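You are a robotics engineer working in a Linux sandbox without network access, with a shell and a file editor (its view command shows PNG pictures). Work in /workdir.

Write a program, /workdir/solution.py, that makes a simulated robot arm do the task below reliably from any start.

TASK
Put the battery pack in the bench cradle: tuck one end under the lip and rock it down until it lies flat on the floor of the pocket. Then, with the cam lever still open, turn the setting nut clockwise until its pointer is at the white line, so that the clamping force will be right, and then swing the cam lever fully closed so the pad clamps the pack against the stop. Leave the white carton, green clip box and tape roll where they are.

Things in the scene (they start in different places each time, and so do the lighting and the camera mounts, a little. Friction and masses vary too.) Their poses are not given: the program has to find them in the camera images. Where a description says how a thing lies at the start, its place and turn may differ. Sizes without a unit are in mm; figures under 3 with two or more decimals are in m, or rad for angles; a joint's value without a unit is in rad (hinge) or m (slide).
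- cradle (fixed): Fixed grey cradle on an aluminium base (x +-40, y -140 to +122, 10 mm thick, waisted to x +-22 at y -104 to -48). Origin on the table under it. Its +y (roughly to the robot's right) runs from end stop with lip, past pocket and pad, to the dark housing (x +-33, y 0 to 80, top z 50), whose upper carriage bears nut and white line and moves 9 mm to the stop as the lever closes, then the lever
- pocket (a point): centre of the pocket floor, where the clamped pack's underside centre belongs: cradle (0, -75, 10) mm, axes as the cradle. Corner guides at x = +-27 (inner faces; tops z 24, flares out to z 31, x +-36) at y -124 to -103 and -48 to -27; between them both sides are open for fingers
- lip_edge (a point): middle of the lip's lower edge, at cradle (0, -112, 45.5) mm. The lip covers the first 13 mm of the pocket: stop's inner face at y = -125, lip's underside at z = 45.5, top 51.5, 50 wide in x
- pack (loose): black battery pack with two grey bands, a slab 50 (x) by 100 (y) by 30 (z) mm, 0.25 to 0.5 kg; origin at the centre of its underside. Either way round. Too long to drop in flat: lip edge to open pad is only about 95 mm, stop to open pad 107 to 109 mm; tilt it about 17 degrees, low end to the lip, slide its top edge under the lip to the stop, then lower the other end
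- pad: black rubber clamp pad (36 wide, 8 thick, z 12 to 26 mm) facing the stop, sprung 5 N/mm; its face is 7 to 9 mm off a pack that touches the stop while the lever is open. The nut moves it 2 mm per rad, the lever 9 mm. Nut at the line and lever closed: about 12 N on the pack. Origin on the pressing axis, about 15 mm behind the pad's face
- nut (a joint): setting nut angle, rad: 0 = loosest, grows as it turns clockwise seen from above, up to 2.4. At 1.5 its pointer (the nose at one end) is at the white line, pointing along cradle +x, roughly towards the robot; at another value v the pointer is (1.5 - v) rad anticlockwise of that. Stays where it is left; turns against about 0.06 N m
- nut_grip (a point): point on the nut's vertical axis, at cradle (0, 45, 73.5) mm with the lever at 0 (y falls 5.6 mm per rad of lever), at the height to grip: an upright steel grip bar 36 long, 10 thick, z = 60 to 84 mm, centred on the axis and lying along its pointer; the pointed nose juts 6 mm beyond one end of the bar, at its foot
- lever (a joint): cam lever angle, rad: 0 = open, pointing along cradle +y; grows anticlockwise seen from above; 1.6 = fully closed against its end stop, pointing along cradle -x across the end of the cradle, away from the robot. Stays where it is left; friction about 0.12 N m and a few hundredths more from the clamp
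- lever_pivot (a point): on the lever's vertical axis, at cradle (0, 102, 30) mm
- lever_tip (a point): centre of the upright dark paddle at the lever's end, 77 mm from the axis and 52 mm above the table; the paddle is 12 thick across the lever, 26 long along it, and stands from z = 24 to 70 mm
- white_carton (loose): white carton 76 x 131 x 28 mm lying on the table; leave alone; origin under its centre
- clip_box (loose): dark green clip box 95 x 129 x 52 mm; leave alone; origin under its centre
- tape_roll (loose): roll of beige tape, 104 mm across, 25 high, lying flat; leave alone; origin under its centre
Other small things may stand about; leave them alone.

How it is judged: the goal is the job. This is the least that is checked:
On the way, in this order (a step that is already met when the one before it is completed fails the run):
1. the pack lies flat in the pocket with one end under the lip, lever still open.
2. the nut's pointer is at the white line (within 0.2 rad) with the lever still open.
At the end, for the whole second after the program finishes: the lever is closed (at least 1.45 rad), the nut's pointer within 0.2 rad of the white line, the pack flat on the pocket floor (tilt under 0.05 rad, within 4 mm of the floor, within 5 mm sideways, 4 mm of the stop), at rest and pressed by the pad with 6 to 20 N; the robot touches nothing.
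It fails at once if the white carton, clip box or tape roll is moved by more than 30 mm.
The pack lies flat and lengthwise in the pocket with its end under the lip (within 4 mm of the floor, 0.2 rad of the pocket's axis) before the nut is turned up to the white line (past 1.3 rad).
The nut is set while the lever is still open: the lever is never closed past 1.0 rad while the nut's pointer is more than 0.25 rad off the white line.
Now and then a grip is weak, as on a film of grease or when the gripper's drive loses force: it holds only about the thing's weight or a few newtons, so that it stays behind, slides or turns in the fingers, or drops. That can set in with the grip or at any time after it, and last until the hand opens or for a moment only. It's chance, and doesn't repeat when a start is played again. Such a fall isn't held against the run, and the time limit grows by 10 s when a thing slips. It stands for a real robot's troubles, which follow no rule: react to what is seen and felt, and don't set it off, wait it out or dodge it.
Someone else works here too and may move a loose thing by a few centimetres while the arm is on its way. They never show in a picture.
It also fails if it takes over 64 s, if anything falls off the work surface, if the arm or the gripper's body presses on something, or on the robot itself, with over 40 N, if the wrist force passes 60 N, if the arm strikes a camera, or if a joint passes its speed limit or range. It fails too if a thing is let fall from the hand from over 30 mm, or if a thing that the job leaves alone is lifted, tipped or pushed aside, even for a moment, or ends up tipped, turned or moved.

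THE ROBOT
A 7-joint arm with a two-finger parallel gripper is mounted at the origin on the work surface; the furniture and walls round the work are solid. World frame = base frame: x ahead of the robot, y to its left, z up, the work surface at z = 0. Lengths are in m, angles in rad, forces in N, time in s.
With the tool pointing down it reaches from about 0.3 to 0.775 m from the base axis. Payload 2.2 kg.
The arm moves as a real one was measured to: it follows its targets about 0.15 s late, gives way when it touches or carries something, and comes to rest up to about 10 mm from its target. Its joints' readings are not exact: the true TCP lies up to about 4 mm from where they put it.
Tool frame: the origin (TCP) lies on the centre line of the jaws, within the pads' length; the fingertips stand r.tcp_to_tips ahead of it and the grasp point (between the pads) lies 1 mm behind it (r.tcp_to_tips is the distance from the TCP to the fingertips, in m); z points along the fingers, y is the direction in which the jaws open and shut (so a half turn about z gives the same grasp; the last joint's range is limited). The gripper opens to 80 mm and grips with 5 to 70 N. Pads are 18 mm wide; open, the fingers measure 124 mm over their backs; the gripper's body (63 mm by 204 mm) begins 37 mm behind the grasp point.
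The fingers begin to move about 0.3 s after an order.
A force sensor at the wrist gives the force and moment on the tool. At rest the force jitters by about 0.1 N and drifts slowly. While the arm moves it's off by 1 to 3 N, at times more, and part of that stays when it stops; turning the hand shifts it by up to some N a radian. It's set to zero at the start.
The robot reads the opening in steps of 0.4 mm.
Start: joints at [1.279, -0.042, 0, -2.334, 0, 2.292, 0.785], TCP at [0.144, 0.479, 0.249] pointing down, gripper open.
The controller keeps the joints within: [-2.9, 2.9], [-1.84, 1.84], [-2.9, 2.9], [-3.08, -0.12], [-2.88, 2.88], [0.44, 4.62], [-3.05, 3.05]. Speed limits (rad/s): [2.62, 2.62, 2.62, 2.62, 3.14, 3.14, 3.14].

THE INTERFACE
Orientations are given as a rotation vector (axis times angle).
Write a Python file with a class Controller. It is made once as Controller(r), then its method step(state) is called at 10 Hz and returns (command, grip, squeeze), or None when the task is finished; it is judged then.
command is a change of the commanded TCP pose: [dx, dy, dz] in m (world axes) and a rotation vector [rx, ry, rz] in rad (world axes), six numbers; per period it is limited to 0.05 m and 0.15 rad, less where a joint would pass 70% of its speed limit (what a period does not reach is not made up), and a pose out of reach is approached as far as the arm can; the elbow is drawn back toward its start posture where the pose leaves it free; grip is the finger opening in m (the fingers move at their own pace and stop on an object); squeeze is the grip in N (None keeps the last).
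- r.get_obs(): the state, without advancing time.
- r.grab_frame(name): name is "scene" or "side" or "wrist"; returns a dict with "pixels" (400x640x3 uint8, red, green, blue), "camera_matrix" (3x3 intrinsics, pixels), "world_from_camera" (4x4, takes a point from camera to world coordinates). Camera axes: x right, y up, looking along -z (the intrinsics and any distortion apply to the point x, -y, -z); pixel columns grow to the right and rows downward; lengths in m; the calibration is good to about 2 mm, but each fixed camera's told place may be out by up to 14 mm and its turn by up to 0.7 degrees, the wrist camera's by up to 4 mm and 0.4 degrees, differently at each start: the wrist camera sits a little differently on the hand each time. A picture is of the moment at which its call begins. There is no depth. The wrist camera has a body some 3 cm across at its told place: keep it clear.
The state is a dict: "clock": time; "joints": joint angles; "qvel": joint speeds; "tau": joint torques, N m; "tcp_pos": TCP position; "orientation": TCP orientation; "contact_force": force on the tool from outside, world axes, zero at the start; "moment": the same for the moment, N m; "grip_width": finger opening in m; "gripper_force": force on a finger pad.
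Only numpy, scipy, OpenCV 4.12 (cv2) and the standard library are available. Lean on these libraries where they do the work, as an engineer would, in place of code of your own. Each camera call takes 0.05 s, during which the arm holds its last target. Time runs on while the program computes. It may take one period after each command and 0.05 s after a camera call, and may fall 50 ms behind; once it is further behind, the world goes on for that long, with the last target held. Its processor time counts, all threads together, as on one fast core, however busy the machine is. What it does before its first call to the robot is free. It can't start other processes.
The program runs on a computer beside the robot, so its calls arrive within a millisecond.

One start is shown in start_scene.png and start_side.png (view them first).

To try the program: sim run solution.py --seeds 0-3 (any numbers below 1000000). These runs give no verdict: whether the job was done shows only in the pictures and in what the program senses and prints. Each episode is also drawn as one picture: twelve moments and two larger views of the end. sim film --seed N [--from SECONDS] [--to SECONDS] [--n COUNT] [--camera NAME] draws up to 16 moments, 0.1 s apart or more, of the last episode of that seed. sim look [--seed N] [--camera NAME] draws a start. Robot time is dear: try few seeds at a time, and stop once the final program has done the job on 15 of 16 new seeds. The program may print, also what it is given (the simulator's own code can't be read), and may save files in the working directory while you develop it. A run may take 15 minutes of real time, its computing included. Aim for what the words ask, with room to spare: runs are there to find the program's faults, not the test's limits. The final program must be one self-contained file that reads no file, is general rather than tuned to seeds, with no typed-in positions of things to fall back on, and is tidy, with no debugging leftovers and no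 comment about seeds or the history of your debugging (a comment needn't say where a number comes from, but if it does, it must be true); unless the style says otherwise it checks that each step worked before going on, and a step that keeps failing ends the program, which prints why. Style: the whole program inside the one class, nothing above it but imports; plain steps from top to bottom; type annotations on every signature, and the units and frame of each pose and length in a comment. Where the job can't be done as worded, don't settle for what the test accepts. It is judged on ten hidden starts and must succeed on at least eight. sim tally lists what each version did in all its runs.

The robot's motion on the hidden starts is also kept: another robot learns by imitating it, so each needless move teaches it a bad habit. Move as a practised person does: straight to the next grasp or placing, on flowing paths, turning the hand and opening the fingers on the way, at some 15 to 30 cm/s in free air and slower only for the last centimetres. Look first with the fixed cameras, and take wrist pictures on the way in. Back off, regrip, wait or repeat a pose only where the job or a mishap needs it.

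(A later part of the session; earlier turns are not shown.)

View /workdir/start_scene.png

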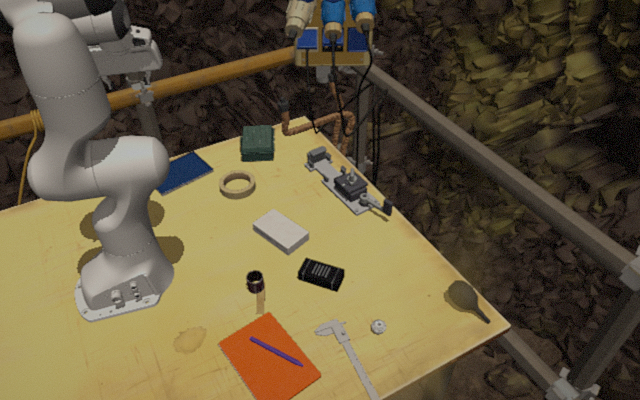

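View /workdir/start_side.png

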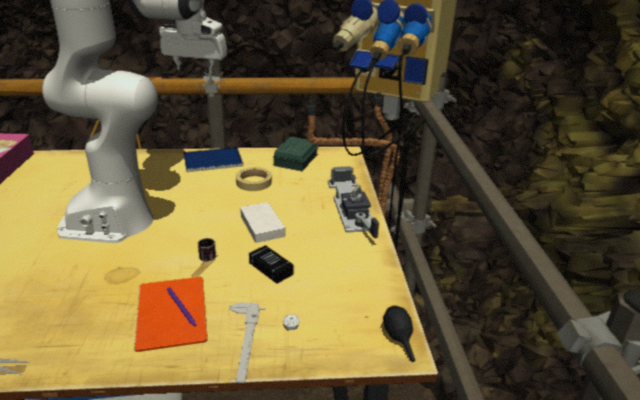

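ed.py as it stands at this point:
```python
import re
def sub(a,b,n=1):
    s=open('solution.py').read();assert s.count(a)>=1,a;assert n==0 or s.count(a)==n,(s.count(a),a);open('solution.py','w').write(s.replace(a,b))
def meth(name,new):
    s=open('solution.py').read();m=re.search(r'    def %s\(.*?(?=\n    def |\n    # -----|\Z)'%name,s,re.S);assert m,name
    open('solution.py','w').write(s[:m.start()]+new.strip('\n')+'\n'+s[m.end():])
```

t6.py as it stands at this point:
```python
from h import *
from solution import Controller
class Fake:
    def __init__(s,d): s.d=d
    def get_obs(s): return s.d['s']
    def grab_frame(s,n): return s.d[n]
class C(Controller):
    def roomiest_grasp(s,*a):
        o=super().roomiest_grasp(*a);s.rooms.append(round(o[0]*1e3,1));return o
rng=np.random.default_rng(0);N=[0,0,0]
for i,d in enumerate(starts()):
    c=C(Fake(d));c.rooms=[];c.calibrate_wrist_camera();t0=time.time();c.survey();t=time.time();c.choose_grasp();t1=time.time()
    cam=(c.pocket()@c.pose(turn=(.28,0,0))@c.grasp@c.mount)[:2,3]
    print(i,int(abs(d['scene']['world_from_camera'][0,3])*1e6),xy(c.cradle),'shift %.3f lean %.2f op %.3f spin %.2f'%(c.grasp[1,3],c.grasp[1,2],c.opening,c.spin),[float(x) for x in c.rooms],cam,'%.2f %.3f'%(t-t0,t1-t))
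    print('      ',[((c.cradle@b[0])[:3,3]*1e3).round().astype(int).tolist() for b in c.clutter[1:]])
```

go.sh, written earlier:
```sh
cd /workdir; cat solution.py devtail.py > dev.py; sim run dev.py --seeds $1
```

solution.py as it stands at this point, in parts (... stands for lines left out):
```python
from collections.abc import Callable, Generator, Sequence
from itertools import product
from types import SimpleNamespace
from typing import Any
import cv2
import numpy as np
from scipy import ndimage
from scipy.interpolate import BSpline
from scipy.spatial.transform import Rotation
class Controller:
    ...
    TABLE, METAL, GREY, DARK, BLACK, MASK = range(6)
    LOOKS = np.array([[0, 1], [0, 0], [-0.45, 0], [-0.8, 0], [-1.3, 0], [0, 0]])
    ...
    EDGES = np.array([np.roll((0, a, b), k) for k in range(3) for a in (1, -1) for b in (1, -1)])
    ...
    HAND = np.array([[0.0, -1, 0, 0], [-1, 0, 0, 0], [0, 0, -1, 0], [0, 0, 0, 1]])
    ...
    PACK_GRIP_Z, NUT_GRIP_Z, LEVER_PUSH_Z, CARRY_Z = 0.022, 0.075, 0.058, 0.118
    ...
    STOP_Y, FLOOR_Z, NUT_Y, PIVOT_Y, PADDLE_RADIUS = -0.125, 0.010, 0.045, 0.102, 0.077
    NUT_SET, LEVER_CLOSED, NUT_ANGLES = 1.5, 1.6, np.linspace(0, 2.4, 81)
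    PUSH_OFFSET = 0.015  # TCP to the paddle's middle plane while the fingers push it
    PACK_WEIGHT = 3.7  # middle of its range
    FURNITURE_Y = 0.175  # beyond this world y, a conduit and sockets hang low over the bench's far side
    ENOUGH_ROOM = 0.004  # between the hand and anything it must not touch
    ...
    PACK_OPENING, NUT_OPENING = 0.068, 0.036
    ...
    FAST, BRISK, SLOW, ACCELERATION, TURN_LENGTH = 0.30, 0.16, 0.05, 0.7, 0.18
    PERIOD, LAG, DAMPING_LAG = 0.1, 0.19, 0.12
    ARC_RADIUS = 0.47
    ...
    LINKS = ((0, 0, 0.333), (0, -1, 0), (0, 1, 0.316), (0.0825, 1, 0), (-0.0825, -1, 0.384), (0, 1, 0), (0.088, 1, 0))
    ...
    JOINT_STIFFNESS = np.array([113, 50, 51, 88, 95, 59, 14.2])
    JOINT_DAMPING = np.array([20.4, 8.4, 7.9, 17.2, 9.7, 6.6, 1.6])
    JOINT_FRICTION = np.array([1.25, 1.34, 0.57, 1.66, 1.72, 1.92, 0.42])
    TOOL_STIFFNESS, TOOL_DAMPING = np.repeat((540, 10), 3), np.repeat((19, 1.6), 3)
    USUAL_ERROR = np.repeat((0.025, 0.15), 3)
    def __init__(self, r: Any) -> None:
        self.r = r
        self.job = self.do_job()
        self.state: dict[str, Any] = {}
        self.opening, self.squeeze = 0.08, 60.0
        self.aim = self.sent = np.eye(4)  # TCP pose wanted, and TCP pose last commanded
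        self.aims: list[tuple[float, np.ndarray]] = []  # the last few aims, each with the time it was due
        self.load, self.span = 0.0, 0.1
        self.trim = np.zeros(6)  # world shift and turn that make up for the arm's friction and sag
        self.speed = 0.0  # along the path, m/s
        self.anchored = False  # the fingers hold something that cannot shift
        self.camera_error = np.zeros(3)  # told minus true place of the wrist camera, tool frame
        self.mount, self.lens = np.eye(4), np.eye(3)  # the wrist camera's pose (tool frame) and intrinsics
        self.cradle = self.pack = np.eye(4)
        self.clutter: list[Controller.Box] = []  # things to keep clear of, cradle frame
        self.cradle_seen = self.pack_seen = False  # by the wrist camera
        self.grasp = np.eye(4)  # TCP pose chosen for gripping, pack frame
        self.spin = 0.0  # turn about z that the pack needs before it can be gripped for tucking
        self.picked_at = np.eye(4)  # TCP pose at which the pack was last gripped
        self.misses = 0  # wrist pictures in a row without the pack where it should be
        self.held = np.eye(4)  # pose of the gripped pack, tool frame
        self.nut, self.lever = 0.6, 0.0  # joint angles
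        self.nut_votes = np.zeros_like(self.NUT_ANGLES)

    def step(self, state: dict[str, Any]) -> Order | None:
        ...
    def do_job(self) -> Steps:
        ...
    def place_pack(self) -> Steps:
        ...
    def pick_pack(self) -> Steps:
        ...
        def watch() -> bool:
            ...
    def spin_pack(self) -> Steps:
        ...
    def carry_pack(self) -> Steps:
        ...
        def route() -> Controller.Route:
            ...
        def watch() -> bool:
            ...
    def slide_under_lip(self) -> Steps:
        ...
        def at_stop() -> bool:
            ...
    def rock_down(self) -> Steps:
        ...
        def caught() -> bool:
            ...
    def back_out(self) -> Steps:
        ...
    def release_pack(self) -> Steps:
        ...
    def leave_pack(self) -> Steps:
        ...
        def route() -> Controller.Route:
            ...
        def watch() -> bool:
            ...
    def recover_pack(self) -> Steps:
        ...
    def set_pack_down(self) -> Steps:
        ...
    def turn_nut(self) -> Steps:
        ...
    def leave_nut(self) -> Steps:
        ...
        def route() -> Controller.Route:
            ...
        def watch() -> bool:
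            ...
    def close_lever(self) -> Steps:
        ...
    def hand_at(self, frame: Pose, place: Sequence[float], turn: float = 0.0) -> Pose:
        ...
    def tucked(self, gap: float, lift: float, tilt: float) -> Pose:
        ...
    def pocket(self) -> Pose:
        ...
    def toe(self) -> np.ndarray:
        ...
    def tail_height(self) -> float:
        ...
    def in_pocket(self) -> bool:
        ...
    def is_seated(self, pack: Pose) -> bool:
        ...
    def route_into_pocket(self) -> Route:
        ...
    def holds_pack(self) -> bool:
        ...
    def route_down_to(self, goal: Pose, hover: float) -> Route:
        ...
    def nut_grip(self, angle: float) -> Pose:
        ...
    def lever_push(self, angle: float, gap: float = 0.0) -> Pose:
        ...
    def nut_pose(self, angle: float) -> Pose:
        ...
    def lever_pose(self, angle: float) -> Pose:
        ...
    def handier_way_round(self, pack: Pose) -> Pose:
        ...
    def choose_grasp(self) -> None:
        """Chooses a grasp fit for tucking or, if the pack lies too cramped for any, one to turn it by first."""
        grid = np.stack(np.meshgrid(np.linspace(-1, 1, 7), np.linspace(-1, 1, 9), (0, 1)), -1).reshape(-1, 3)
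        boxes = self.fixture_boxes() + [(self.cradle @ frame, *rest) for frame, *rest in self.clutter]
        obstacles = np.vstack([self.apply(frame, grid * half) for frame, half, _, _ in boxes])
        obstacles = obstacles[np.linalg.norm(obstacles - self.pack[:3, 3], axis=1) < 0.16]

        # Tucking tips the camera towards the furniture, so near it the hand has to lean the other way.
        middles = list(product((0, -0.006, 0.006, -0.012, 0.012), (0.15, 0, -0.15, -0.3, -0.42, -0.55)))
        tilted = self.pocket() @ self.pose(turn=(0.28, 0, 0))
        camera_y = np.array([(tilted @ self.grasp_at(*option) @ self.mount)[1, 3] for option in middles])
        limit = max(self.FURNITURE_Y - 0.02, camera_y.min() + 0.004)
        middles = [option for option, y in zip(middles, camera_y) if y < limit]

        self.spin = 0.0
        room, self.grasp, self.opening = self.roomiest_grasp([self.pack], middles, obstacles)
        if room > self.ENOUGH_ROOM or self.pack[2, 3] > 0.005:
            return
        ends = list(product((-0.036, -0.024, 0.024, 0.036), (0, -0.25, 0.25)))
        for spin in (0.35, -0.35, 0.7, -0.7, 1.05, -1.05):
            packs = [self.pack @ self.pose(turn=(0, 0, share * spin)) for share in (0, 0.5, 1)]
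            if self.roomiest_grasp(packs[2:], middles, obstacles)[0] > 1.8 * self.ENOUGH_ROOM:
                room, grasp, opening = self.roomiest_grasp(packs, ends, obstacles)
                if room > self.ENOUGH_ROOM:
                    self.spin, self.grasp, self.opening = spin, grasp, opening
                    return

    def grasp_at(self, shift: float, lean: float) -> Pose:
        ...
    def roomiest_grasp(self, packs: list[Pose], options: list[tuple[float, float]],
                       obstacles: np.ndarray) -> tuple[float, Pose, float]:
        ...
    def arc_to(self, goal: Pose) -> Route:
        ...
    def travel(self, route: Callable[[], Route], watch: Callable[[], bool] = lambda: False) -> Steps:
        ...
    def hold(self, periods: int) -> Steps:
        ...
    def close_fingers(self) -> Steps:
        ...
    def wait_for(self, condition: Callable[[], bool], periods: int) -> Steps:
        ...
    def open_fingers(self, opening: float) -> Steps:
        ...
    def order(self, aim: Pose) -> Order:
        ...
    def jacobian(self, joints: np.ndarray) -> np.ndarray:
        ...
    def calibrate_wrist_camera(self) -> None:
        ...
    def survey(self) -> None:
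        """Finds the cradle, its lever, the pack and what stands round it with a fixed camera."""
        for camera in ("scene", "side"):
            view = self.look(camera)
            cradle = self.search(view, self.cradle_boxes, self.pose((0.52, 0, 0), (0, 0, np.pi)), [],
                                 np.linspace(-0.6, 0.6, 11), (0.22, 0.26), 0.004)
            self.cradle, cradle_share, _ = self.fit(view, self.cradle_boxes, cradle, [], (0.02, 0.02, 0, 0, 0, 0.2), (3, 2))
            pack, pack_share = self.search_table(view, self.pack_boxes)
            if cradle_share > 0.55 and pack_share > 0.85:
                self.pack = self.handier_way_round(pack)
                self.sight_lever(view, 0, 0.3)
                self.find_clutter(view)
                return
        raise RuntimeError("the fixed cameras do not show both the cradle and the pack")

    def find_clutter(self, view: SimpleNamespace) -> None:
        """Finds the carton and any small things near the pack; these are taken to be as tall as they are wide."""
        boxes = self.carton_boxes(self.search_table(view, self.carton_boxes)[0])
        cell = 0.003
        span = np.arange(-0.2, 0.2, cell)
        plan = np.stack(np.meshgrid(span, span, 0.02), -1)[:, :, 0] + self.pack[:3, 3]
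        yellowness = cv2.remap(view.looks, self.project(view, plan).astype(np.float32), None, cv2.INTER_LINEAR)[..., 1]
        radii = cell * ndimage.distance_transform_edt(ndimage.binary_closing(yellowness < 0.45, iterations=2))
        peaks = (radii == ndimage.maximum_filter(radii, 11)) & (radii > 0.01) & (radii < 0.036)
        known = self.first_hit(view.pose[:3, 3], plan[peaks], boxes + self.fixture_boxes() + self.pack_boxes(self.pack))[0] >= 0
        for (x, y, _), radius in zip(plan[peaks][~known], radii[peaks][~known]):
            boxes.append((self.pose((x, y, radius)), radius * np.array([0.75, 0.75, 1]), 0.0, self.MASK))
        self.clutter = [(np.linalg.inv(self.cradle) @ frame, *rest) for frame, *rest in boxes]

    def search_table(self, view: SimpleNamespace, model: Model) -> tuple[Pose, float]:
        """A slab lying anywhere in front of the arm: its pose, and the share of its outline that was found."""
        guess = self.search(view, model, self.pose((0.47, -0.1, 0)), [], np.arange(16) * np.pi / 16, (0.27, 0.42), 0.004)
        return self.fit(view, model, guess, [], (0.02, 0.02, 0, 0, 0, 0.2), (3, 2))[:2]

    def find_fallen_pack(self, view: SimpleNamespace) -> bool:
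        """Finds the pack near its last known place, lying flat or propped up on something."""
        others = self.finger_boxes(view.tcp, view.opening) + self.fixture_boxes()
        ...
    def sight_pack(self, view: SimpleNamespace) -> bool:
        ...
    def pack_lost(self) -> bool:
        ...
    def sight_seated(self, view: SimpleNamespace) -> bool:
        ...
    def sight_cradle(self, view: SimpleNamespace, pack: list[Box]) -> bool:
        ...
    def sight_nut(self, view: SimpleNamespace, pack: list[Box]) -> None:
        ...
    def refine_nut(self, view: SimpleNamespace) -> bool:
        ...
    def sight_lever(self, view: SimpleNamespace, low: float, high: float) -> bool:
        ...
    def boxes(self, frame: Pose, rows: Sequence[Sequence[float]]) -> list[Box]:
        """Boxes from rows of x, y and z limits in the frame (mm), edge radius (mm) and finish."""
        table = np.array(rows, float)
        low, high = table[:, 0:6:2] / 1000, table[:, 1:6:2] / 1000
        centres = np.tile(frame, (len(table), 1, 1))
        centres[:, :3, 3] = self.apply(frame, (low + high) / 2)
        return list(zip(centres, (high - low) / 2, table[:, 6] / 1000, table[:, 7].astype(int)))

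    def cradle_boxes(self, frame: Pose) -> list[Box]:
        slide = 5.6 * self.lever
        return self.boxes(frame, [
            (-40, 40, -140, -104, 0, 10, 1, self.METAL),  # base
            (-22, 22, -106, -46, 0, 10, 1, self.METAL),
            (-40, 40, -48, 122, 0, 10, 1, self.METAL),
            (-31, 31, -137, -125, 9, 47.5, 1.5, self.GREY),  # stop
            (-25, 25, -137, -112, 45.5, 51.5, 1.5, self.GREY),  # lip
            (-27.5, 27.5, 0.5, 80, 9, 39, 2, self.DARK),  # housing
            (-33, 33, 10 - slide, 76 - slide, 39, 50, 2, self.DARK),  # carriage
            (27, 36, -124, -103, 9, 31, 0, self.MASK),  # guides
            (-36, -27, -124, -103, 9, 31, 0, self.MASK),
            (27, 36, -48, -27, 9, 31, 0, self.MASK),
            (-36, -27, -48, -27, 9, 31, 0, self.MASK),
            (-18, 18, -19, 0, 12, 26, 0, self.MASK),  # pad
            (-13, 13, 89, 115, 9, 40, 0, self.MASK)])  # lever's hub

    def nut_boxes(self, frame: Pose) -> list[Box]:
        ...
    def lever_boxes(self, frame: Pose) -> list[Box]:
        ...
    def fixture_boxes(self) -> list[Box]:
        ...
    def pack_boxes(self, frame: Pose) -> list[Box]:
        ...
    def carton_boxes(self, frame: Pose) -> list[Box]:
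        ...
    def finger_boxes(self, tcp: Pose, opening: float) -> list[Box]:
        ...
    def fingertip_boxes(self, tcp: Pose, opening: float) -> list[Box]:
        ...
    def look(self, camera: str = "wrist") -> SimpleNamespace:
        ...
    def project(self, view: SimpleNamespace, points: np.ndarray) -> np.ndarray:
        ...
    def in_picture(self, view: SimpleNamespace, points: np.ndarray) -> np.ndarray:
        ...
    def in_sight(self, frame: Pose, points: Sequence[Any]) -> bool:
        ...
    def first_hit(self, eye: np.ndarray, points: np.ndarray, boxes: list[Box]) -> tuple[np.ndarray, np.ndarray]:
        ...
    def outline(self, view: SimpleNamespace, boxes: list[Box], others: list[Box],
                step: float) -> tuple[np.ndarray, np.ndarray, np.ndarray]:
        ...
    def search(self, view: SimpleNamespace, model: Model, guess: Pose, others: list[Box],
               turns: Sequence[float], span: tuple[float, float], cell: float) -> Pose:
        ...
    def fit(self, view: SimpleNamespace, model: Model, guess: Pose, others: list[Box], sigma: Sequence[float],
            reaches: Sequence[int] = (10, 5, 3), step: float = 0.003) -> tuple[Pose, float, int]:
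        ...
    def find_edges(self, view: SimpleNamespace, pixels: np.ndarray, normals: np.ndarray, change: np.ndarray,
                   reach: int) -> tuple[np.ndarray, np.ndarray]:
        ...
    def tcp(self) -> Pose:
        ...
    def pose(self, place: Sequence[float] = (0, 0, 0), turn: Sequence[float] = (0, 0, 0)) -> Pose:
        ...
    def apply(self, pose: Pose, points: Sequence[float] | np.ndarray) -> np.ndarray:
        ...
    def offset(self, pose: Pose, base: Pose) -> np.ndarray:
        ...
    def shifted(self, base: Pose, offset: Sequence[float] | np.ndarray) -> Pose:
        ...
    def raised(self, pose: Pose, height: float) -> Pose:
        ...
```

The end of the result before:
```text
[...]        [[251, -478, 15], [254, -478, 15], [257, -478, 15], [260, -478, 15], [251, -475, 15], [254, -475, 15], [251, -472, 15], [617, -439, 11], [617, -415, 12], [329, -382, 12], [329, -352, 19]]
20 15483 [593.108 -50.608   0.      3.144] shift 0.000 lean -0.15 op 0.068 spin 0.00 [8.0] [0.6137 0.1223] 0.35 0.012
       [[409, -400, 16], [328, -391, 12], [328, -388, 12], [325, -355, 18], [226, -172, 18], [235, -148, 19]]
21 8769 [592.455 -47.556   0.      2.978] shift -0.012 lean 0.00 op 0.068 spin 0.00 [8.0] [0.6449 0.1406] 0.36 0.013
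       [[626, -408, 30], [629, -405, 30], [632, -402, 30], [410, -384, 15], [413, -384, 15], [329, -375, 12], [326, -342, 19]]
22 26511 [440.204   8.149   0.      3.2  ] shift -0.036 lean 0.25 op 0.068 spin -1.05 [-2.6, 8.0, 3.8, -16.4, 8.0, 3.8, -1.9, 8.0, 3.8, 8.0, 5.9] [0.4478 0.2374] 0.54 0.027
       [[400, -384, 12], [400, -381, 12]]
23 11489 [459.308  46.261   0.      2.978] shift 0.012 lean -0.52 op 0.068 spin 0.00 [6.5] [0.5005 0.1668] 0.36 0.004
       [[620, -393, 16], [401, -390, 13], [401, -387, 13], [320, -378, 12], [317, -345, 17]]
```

```bash
cd /workdir && cat > e10.py <<'E'
from ed import *
meth('find_clutter','''
    def find_clutter(self, view: SimpleNamespace) -> None:
        """Finds the carton and any small things near the pack; these are taken to be as tall as they are wide."""
        carton = self.carton_boxes(self.search_table(view, self.carton_boxes)[0])
        cell = 0.003
        span = np.arange(-0.21, 0.21, cell)
        plan = np.stack(np.meshgrid(span, span, 0.02), -1)[:, :, 0] + self.pack[:3, 3]
        looks = cv2.remap(view.looks, self.project(view, plan).astype(np.float32), None, cv2.INTER_LINEAR)
        not_table = (looks[..., 1] < 0.45) | (looks[..., 0] < np.percentile(looks[..., 0], 70) - 0.65)
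        radii = cell * (ndimage.distance_transform_edt(not_table) - 1)
        peaks = (radii == ndimage.maximum_filter(radii, 11)) & (radii > 0.008) & (radii < 0.033)
        peaks &= np.linalg.norm(plan - self.pack[:3, 3], axis=2) < 0.17
        known = self.first_hit(view.pose[:3, 3], plan[peaks], carton + self.fixture_boxes() + self.pack_boxes(self.pack))[0] >= 0
        ball = np.vstack([self.EDGES / np.sqrt(2), np.eye(3), -np.eye(3)])
        balls = [(x, y, radius) + radius * ball for (x, y, _), radius in zip(plan[peaks][~known], radii[peaks][~known])]
        self.clutter = self.apply(np.linalg.inv(self.cradle), np.vstack([self.box_points(carton), *balls]))
''')
sub("""        self.clutter: list[Controller.Box] = []  # things to keep clear of, cradle frame""","""        self.clutter = np.zeros((0, 3))  # points on things to keep clear of, cradle frame""")
sub("""        grid = np.stack(np.meshgrid(np.linspace(-1, 1, 7), np.linspace(-1, 1, 9), (0, 1)), -1).reshape(-1, 3)
        boxes = self.fixture_boxes() + [(self.cradle @ frame, *rest) for frame, *rest in self.clutter]
        obstacles = np.vstack([self.apply(frame, grid * half) for frame, half, _, _ in boxes])
""","""        obstacles = np.vstack([self.box_points(self.fixture_boxes()), self.apply(self.cradle, self.clutter)])
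""")
sub('''    def cradle_boxes(''','''    def box_points(self, boxes: list[Box]) -> np.ndarray:
        """World points spread over the upper halves of the boxes."""
        grid = np.stack(np.meshgrid(np.linspace(-1, 1, 7), np.linspace(-1, 1, 9), (0, 1)), -1).reshape(-1, 3)
        return np.vstack([self.apply(frame, grid * half) for frame, half, _, _ in boxes])

    def cradle_boxes(''')
E
python3 e10.py; sed -i 's/^    print(.      .,.*/    print("      ",[(c.apply(c.cradle,b)*1e3).round().astype(int).tolist() for b in c.clutter[126+14::18]])/' t6.py; python3 t6.py
```

```text
0 2037 [599.823 -57.281   0.      3.179] shift 0.000 lean -0.15 op 0.068 spin 0.00 [8.0] [0.6143 0.1162] 0.24 0.007
       [[400, -394, 24], [403, -391, 24]]
1 10118 [576.439 -15.914   0.      2.97 ] shift 0.000 lean -0.15 op 0.068 spin 0.00 [8.0] [0.6267 0.1508] 0.23 0.006
       [[397, -380, 24], [313, -335, 29]]
2 16741 [ 561.121 -148.143    0.       3.314] shift 0.000 lean -0.15 op 0.068 spin 0.00 [8.0] [0.5522 0.0257] 0.25 0.006
       [[328, -380, 18], [328, -377, 18], [325, -347, 25], [307, -344, 24]]
3 2890 [459.638 -15.551   0.      2.939] shift 0.000 lean -0.15 op 0.068 spin 0.00 [8.0] [0.5151 0.1495] 0.21 0.005
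       [[726, -188, 43], [684, -116, 54], [696, -71, 41]]
4 7829 [459.798  39.9     0.      3.054] shift 0.012 lean -0.52 op 0.068 spin 0.00 [8.0] [0.4918 0.1632] 0.23 0.002
       [[659, -240, 21]]
5 16718 [554.212   5.292   0.      3.099] shift 0.000 lean -0.41 op 0.068 spin 0.00 [8.0] [0.5816 0.1543] 0.20 0.003
       [[408, -383, 24], [411, -383, 24], [411, -380, 24], [330, -365, 24], [324, -335, 29]]
6 7670 [ 572.108 -151.311    0.       2.975] shift 0.000 lean -0.15 op 0.068 spin 0.00 [8.0] [0.6215 0.0156] 0.21 0.007
       []
7 18961 [568.608 -49.434   0.      3.019] shift 0.000 lean -0.15 op 0.068 spin 0.00 [8.0] [0.6106 0.1195] 0.21 0.006
       []
8 16161 [574.463 -65.325   0.      2.993] shift 0.000 lean -0.15 op 0.068 spin 0.00 [8.0] [0.6209 0.1025] 0.22 0.006
       [[575, -545, 21], [569, -539, 21], [623, -404, 53], [329, -368, 18], [332, -368, 18], [329, -365, 18], [332, -365, 18]]
9 11247 [578.239 -22.897   0.      3.251] shift 0.000 lean -0.15 op 0.068 spin 0.00 [8.0] [0.5803 0.1512] 0.21 0.004
       [[396, -383, 24], [399, -380, 24]]
10 17045 [ 457.495 -137.287    0.       2.954] shift 0.036 lean 0.00 op 0.068 spin 0.35 [2.7, 8.0, 6.9] [0.5057 0.0042] 0.21 0.013
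       [[596, -418, 53], [389, -397, 24]]
11 13159 [ 597.608 -113.966    0.       3.258] shift 0.000 lean -0.15 op 0.068 spin 0.00 [8.0] [0.5984 0.0601] 0.21 0.006
       [[336, -384, 18], [336, -381, 18], [336, -357, 24], [333, -354, 24], [315, -351, 24], [318, -351, 24], [321, -351, 24], [324, -351, 24], [327, -351, 24], [330, -351, 24], [333, -351, 24]]
12 11932 [474.702  11.879   0.      3.008] shift 0.006 lean -0.41 op 0.068 spin 0.00 [8.0] [0.5148 0.1521] 0.21 0.002
       [[612, -419, 53], [405, -398, 24]]
13 2267 [597.364 -40.328   0.      3.036] shift 0.000 lean -0.15 op 0.068 spin 0.00 [8.0] [0.6365 0.1293] 0.21 0.006
       []
14 412 [585.546  19.945   0.      3.286] shift 0.006 lean -0.52 op 0.068 spin 0.00 [8.0] [0.5874 0.153 ] 0.21 0.002
       []
15 24130 [519.576 -19.531   0.      2.944] shift 0.000 lean -0.15 op 0.068 spin 0.00 [8.0] [0.5741 0.1458] 0.22 0.005
       [[609, -418, 53], [321, -376, 21], [315, -352, 26], [318, -352, 26], [309, -349, 26]]
16 9225 [601.496 -98.081   0.      3.093] shift 0.000 lean -0.15 op 0.068 spin 0.00 [8.0] [0.6309 0.0735] 0.21 0.006
       [[614, -406, 54], [407, -382, 24]]
17 3945 [467.654 -42.756   0.      3.067] shift 0.000 lean -0.15 op 0.068 spin 0.00 [8.0] [0.5014 0.128 ] 0.21 0.006
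       [[526, -552, 54], [529, -552, 54], [610, -411, 53], [325, -375, 18]]
18 97 [542.008 -42.664   0.      2.964] shift 0.012 lean -0.15 op 0.068 spin 0.00 [8.0] [0.5913 0.1124] 0.20 0.007
       []
19 4504 [582.823 -97.316   0.      2.961] shift 0.000 lean -0.15 op 0.068 spin 0.00 [8.0] [0.6346 0.0689] 0.21 0.006
       [[328, -383, 18], [331, -383, 18], [331, -380, 18], [328, -350, 26], [310, -347, 24]]
20 15483 [593.108 -50.608   0.      3.144] shift 0.000 lean -0.15 op 0.068 spin 0.00 [8.0] [0.6137 0.1223] 0.21 0.006
       [[408, -401, 24], [411, -401, 24], [408, -398, 24], [411, -398, 24], [327, -389, 18], [327, -386, 18], [330, -386, 18], [324, -353, 29]]
21 8769 [592.455 -47.556   0.      2.978] shift -0.012 lean 0.00 op 0.068 spin 0.00 [8.0] [0.6449 0.1406] 0.21 0.006
       [[409, -385, 24], [412, -385, 24], [328, -340, 26], [322, -337, 26]]
22 26511 [440.204   8.149   0.      3.2  ] shift -0.036 lean 0.25 op 0.068 spin -1.05 [-2.6, 8.0, 3.8, -16.4, 8.0, 3.8, -1.9, 8.0, 3.8, 8.0, 5.9] [0.4478 0.2374] 0.33 0.022
       [[663, -334, 18], [663, -331, 18], [663, -328, 18], [666, -328, 18], [663, -325, 18], [666, -325, 18], [663, -322, 18], [666, -322, 18], [663, -319, 18], [666, -319, 18], [663, -289, 18], [666, -289, 18], [663, -286, 18], [666, -286, 18], [663, -283, 18], [666, -283, 18], [663, -280, 18], [666, -280, 18], [663, -277, 18], [663, -274, 18], [663, -271, 18], [663, -268, 18], [663, -265, 18], [663, -262, 18], [663, -259, 18], [663, -256, 18], [663, -253, 18], [666, -253, 18], [663, -250, 18], [666, -250, 18], [663, -247, 18], [666, -247, 18], [663, -244, 18], [666, -244, 18], [663, -241, 18], [666, -241, 18], [663, -238, 18], [666, -238, 18], [663, -235, 18], [666, -235, 18], [663, -232, 18], [666, -232, 18], [663, -229, 18], [666, -229, 18], [663, -226, 18], [666, -226, 18], [663, -223, 18], [663, -220, 18], [663, -217, 18], [663, -214, 18], [663, -211, 18], [663, -208, 18], [663, -205, 18], [663, -202, 18], [663, -199, 18], [663, -196, 18], [663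, -193, 18], [666, -193, 18], [663, -190, 18], [666, -190, 18], [663, -187, 18], [663, -184, 18], [663, -181, 18], [663, -178, 18], [663, -175, 18], [663, -172, 18]]
23 11489 [459.308  46.261   0.      2.978] shift 0.012 lean -0.52 op 0.068 spin 0.00 [6.5] [0.5005 0.1668] 0.21 0.002
       []
```

```bash
cd /workdir && python3 -c "
from ed import *
sub('product((-0.036, -0.024, 0.024, 0.036), (0, -0.25, 0.25))','product((-0.038, -0.026, 0.026, 0.038), (0, -0.2, 0.2, -0.4, 0.4))')
" && python3 t6.py | grep -E '^(10|22) ' ; bash go.sh 14,22,23,4 2>&1 | tail -30
```

```text
10 17045 [ 457.495 -137.287    0.       2.954] shift 0.026 lean 0.00 op 0.068 spin 0.35 [2.7, 8.0, 6.9] [0.5075 0.0137] 0.21 0.015
22 26511 [440.204   8.149   0.      3.2  ] shift 0.038 lean -0.39 op 0.068 spin 0.35 [-2.6, 8.0, 8.0] [0.4544 0.1246] 0.34 0.009
seed 14: ran (20.11 s, 0.06 s of it while the program computed)
  peaks (forces smoothed over 0.04 s; joint_speed as a share of its limit): {'wrist_N': 6.93, 'joint_speed': 0.49}
  printed:
    key 412 [('pick_pack', 0.0), ('carry_pack', 5.0), ('slide_under_lip', 7.7), ('rock_down', 8.6), ('release_pack', 9.8), ('leave_pack', 10.2), ('turn_nut', 12.0), ('leave_nut', 14.5), ('close_lever', 16.1), ('', 18.8)] nut 1.50 lever 1.62
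seed 22: ran (23.53 s, 0.13 s of it while the program computed)
  peaks (forces smoothed over 0.04 s; joint_speed as a share of its limit): {'wrist_N': 7.1, 'joint_speed': 0.48}
  printed:
    key 26511 [('pick_pack', 0.0), ('spin_pack', 5.2), ('pick_pack', 6.4), ('carry_pack', 8.0), ('slide_under_lip', 10.9), ('rock_down', 11.9), ('release_pack', 13.1), ('leave_pack', 13.5), ('turn_nut', 15.3), ('leave_nut', 17.8), ('close_lever', 19.4), ('', 22.2)] nut 1.50 lever 1.61
seed 23: ran (6.32 s, 0.07 s of it while the program computed)
  peaks (forces smoothed over 0.04 s; joint_speed as a share of its limit): {'wrist_N': 38.74, 'joint_speed': 0.54}; upsets: ['pack was moved 27 mm at 2.5 s']
  printed:
    Stopped: the pack could not be seated in the pocket
    key 11489 [('pick_pack', 0.0), ('recover_pack', 4.0), ('', 5.0)] nut 0.21 lever 0.12
seed 4: ran (25.02 s, 0.07 s of it while the program computed)
  peaks (forces smoothed over 0.04 s; joint_speed as a share of its limit): {'wrist_N': 21.03, 'joint_speed': 0.51}
  printed:
    key 7670 [('pick_pack', 0.0), ('carry_pack', 4.8), ('recover_pack', 5.1), ('pick_pack', 7.8), ('carry_pack', 9.7), ('slide_under_lip', 12.5), ('rock_down', 13.4), ('release_pack', 14.6), ('leave_pack', 15.0), ('turn_nut', 17.0), ('leave_nut', 19.3), ('close_lever', 21.0), ('', 23.7)] nut 1.49 lever 1.58
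seed 4 drawn, picture: /workdir/pics/film_55_4.png
seed 14 drawn, picture: /workdir/pics/film_55_14.png
seed 22 drawn, picture: /workdir/pics/film_55_22.png
seed 23 drawn, picture: /workdir/pics/film_55_23.png
4 run
```

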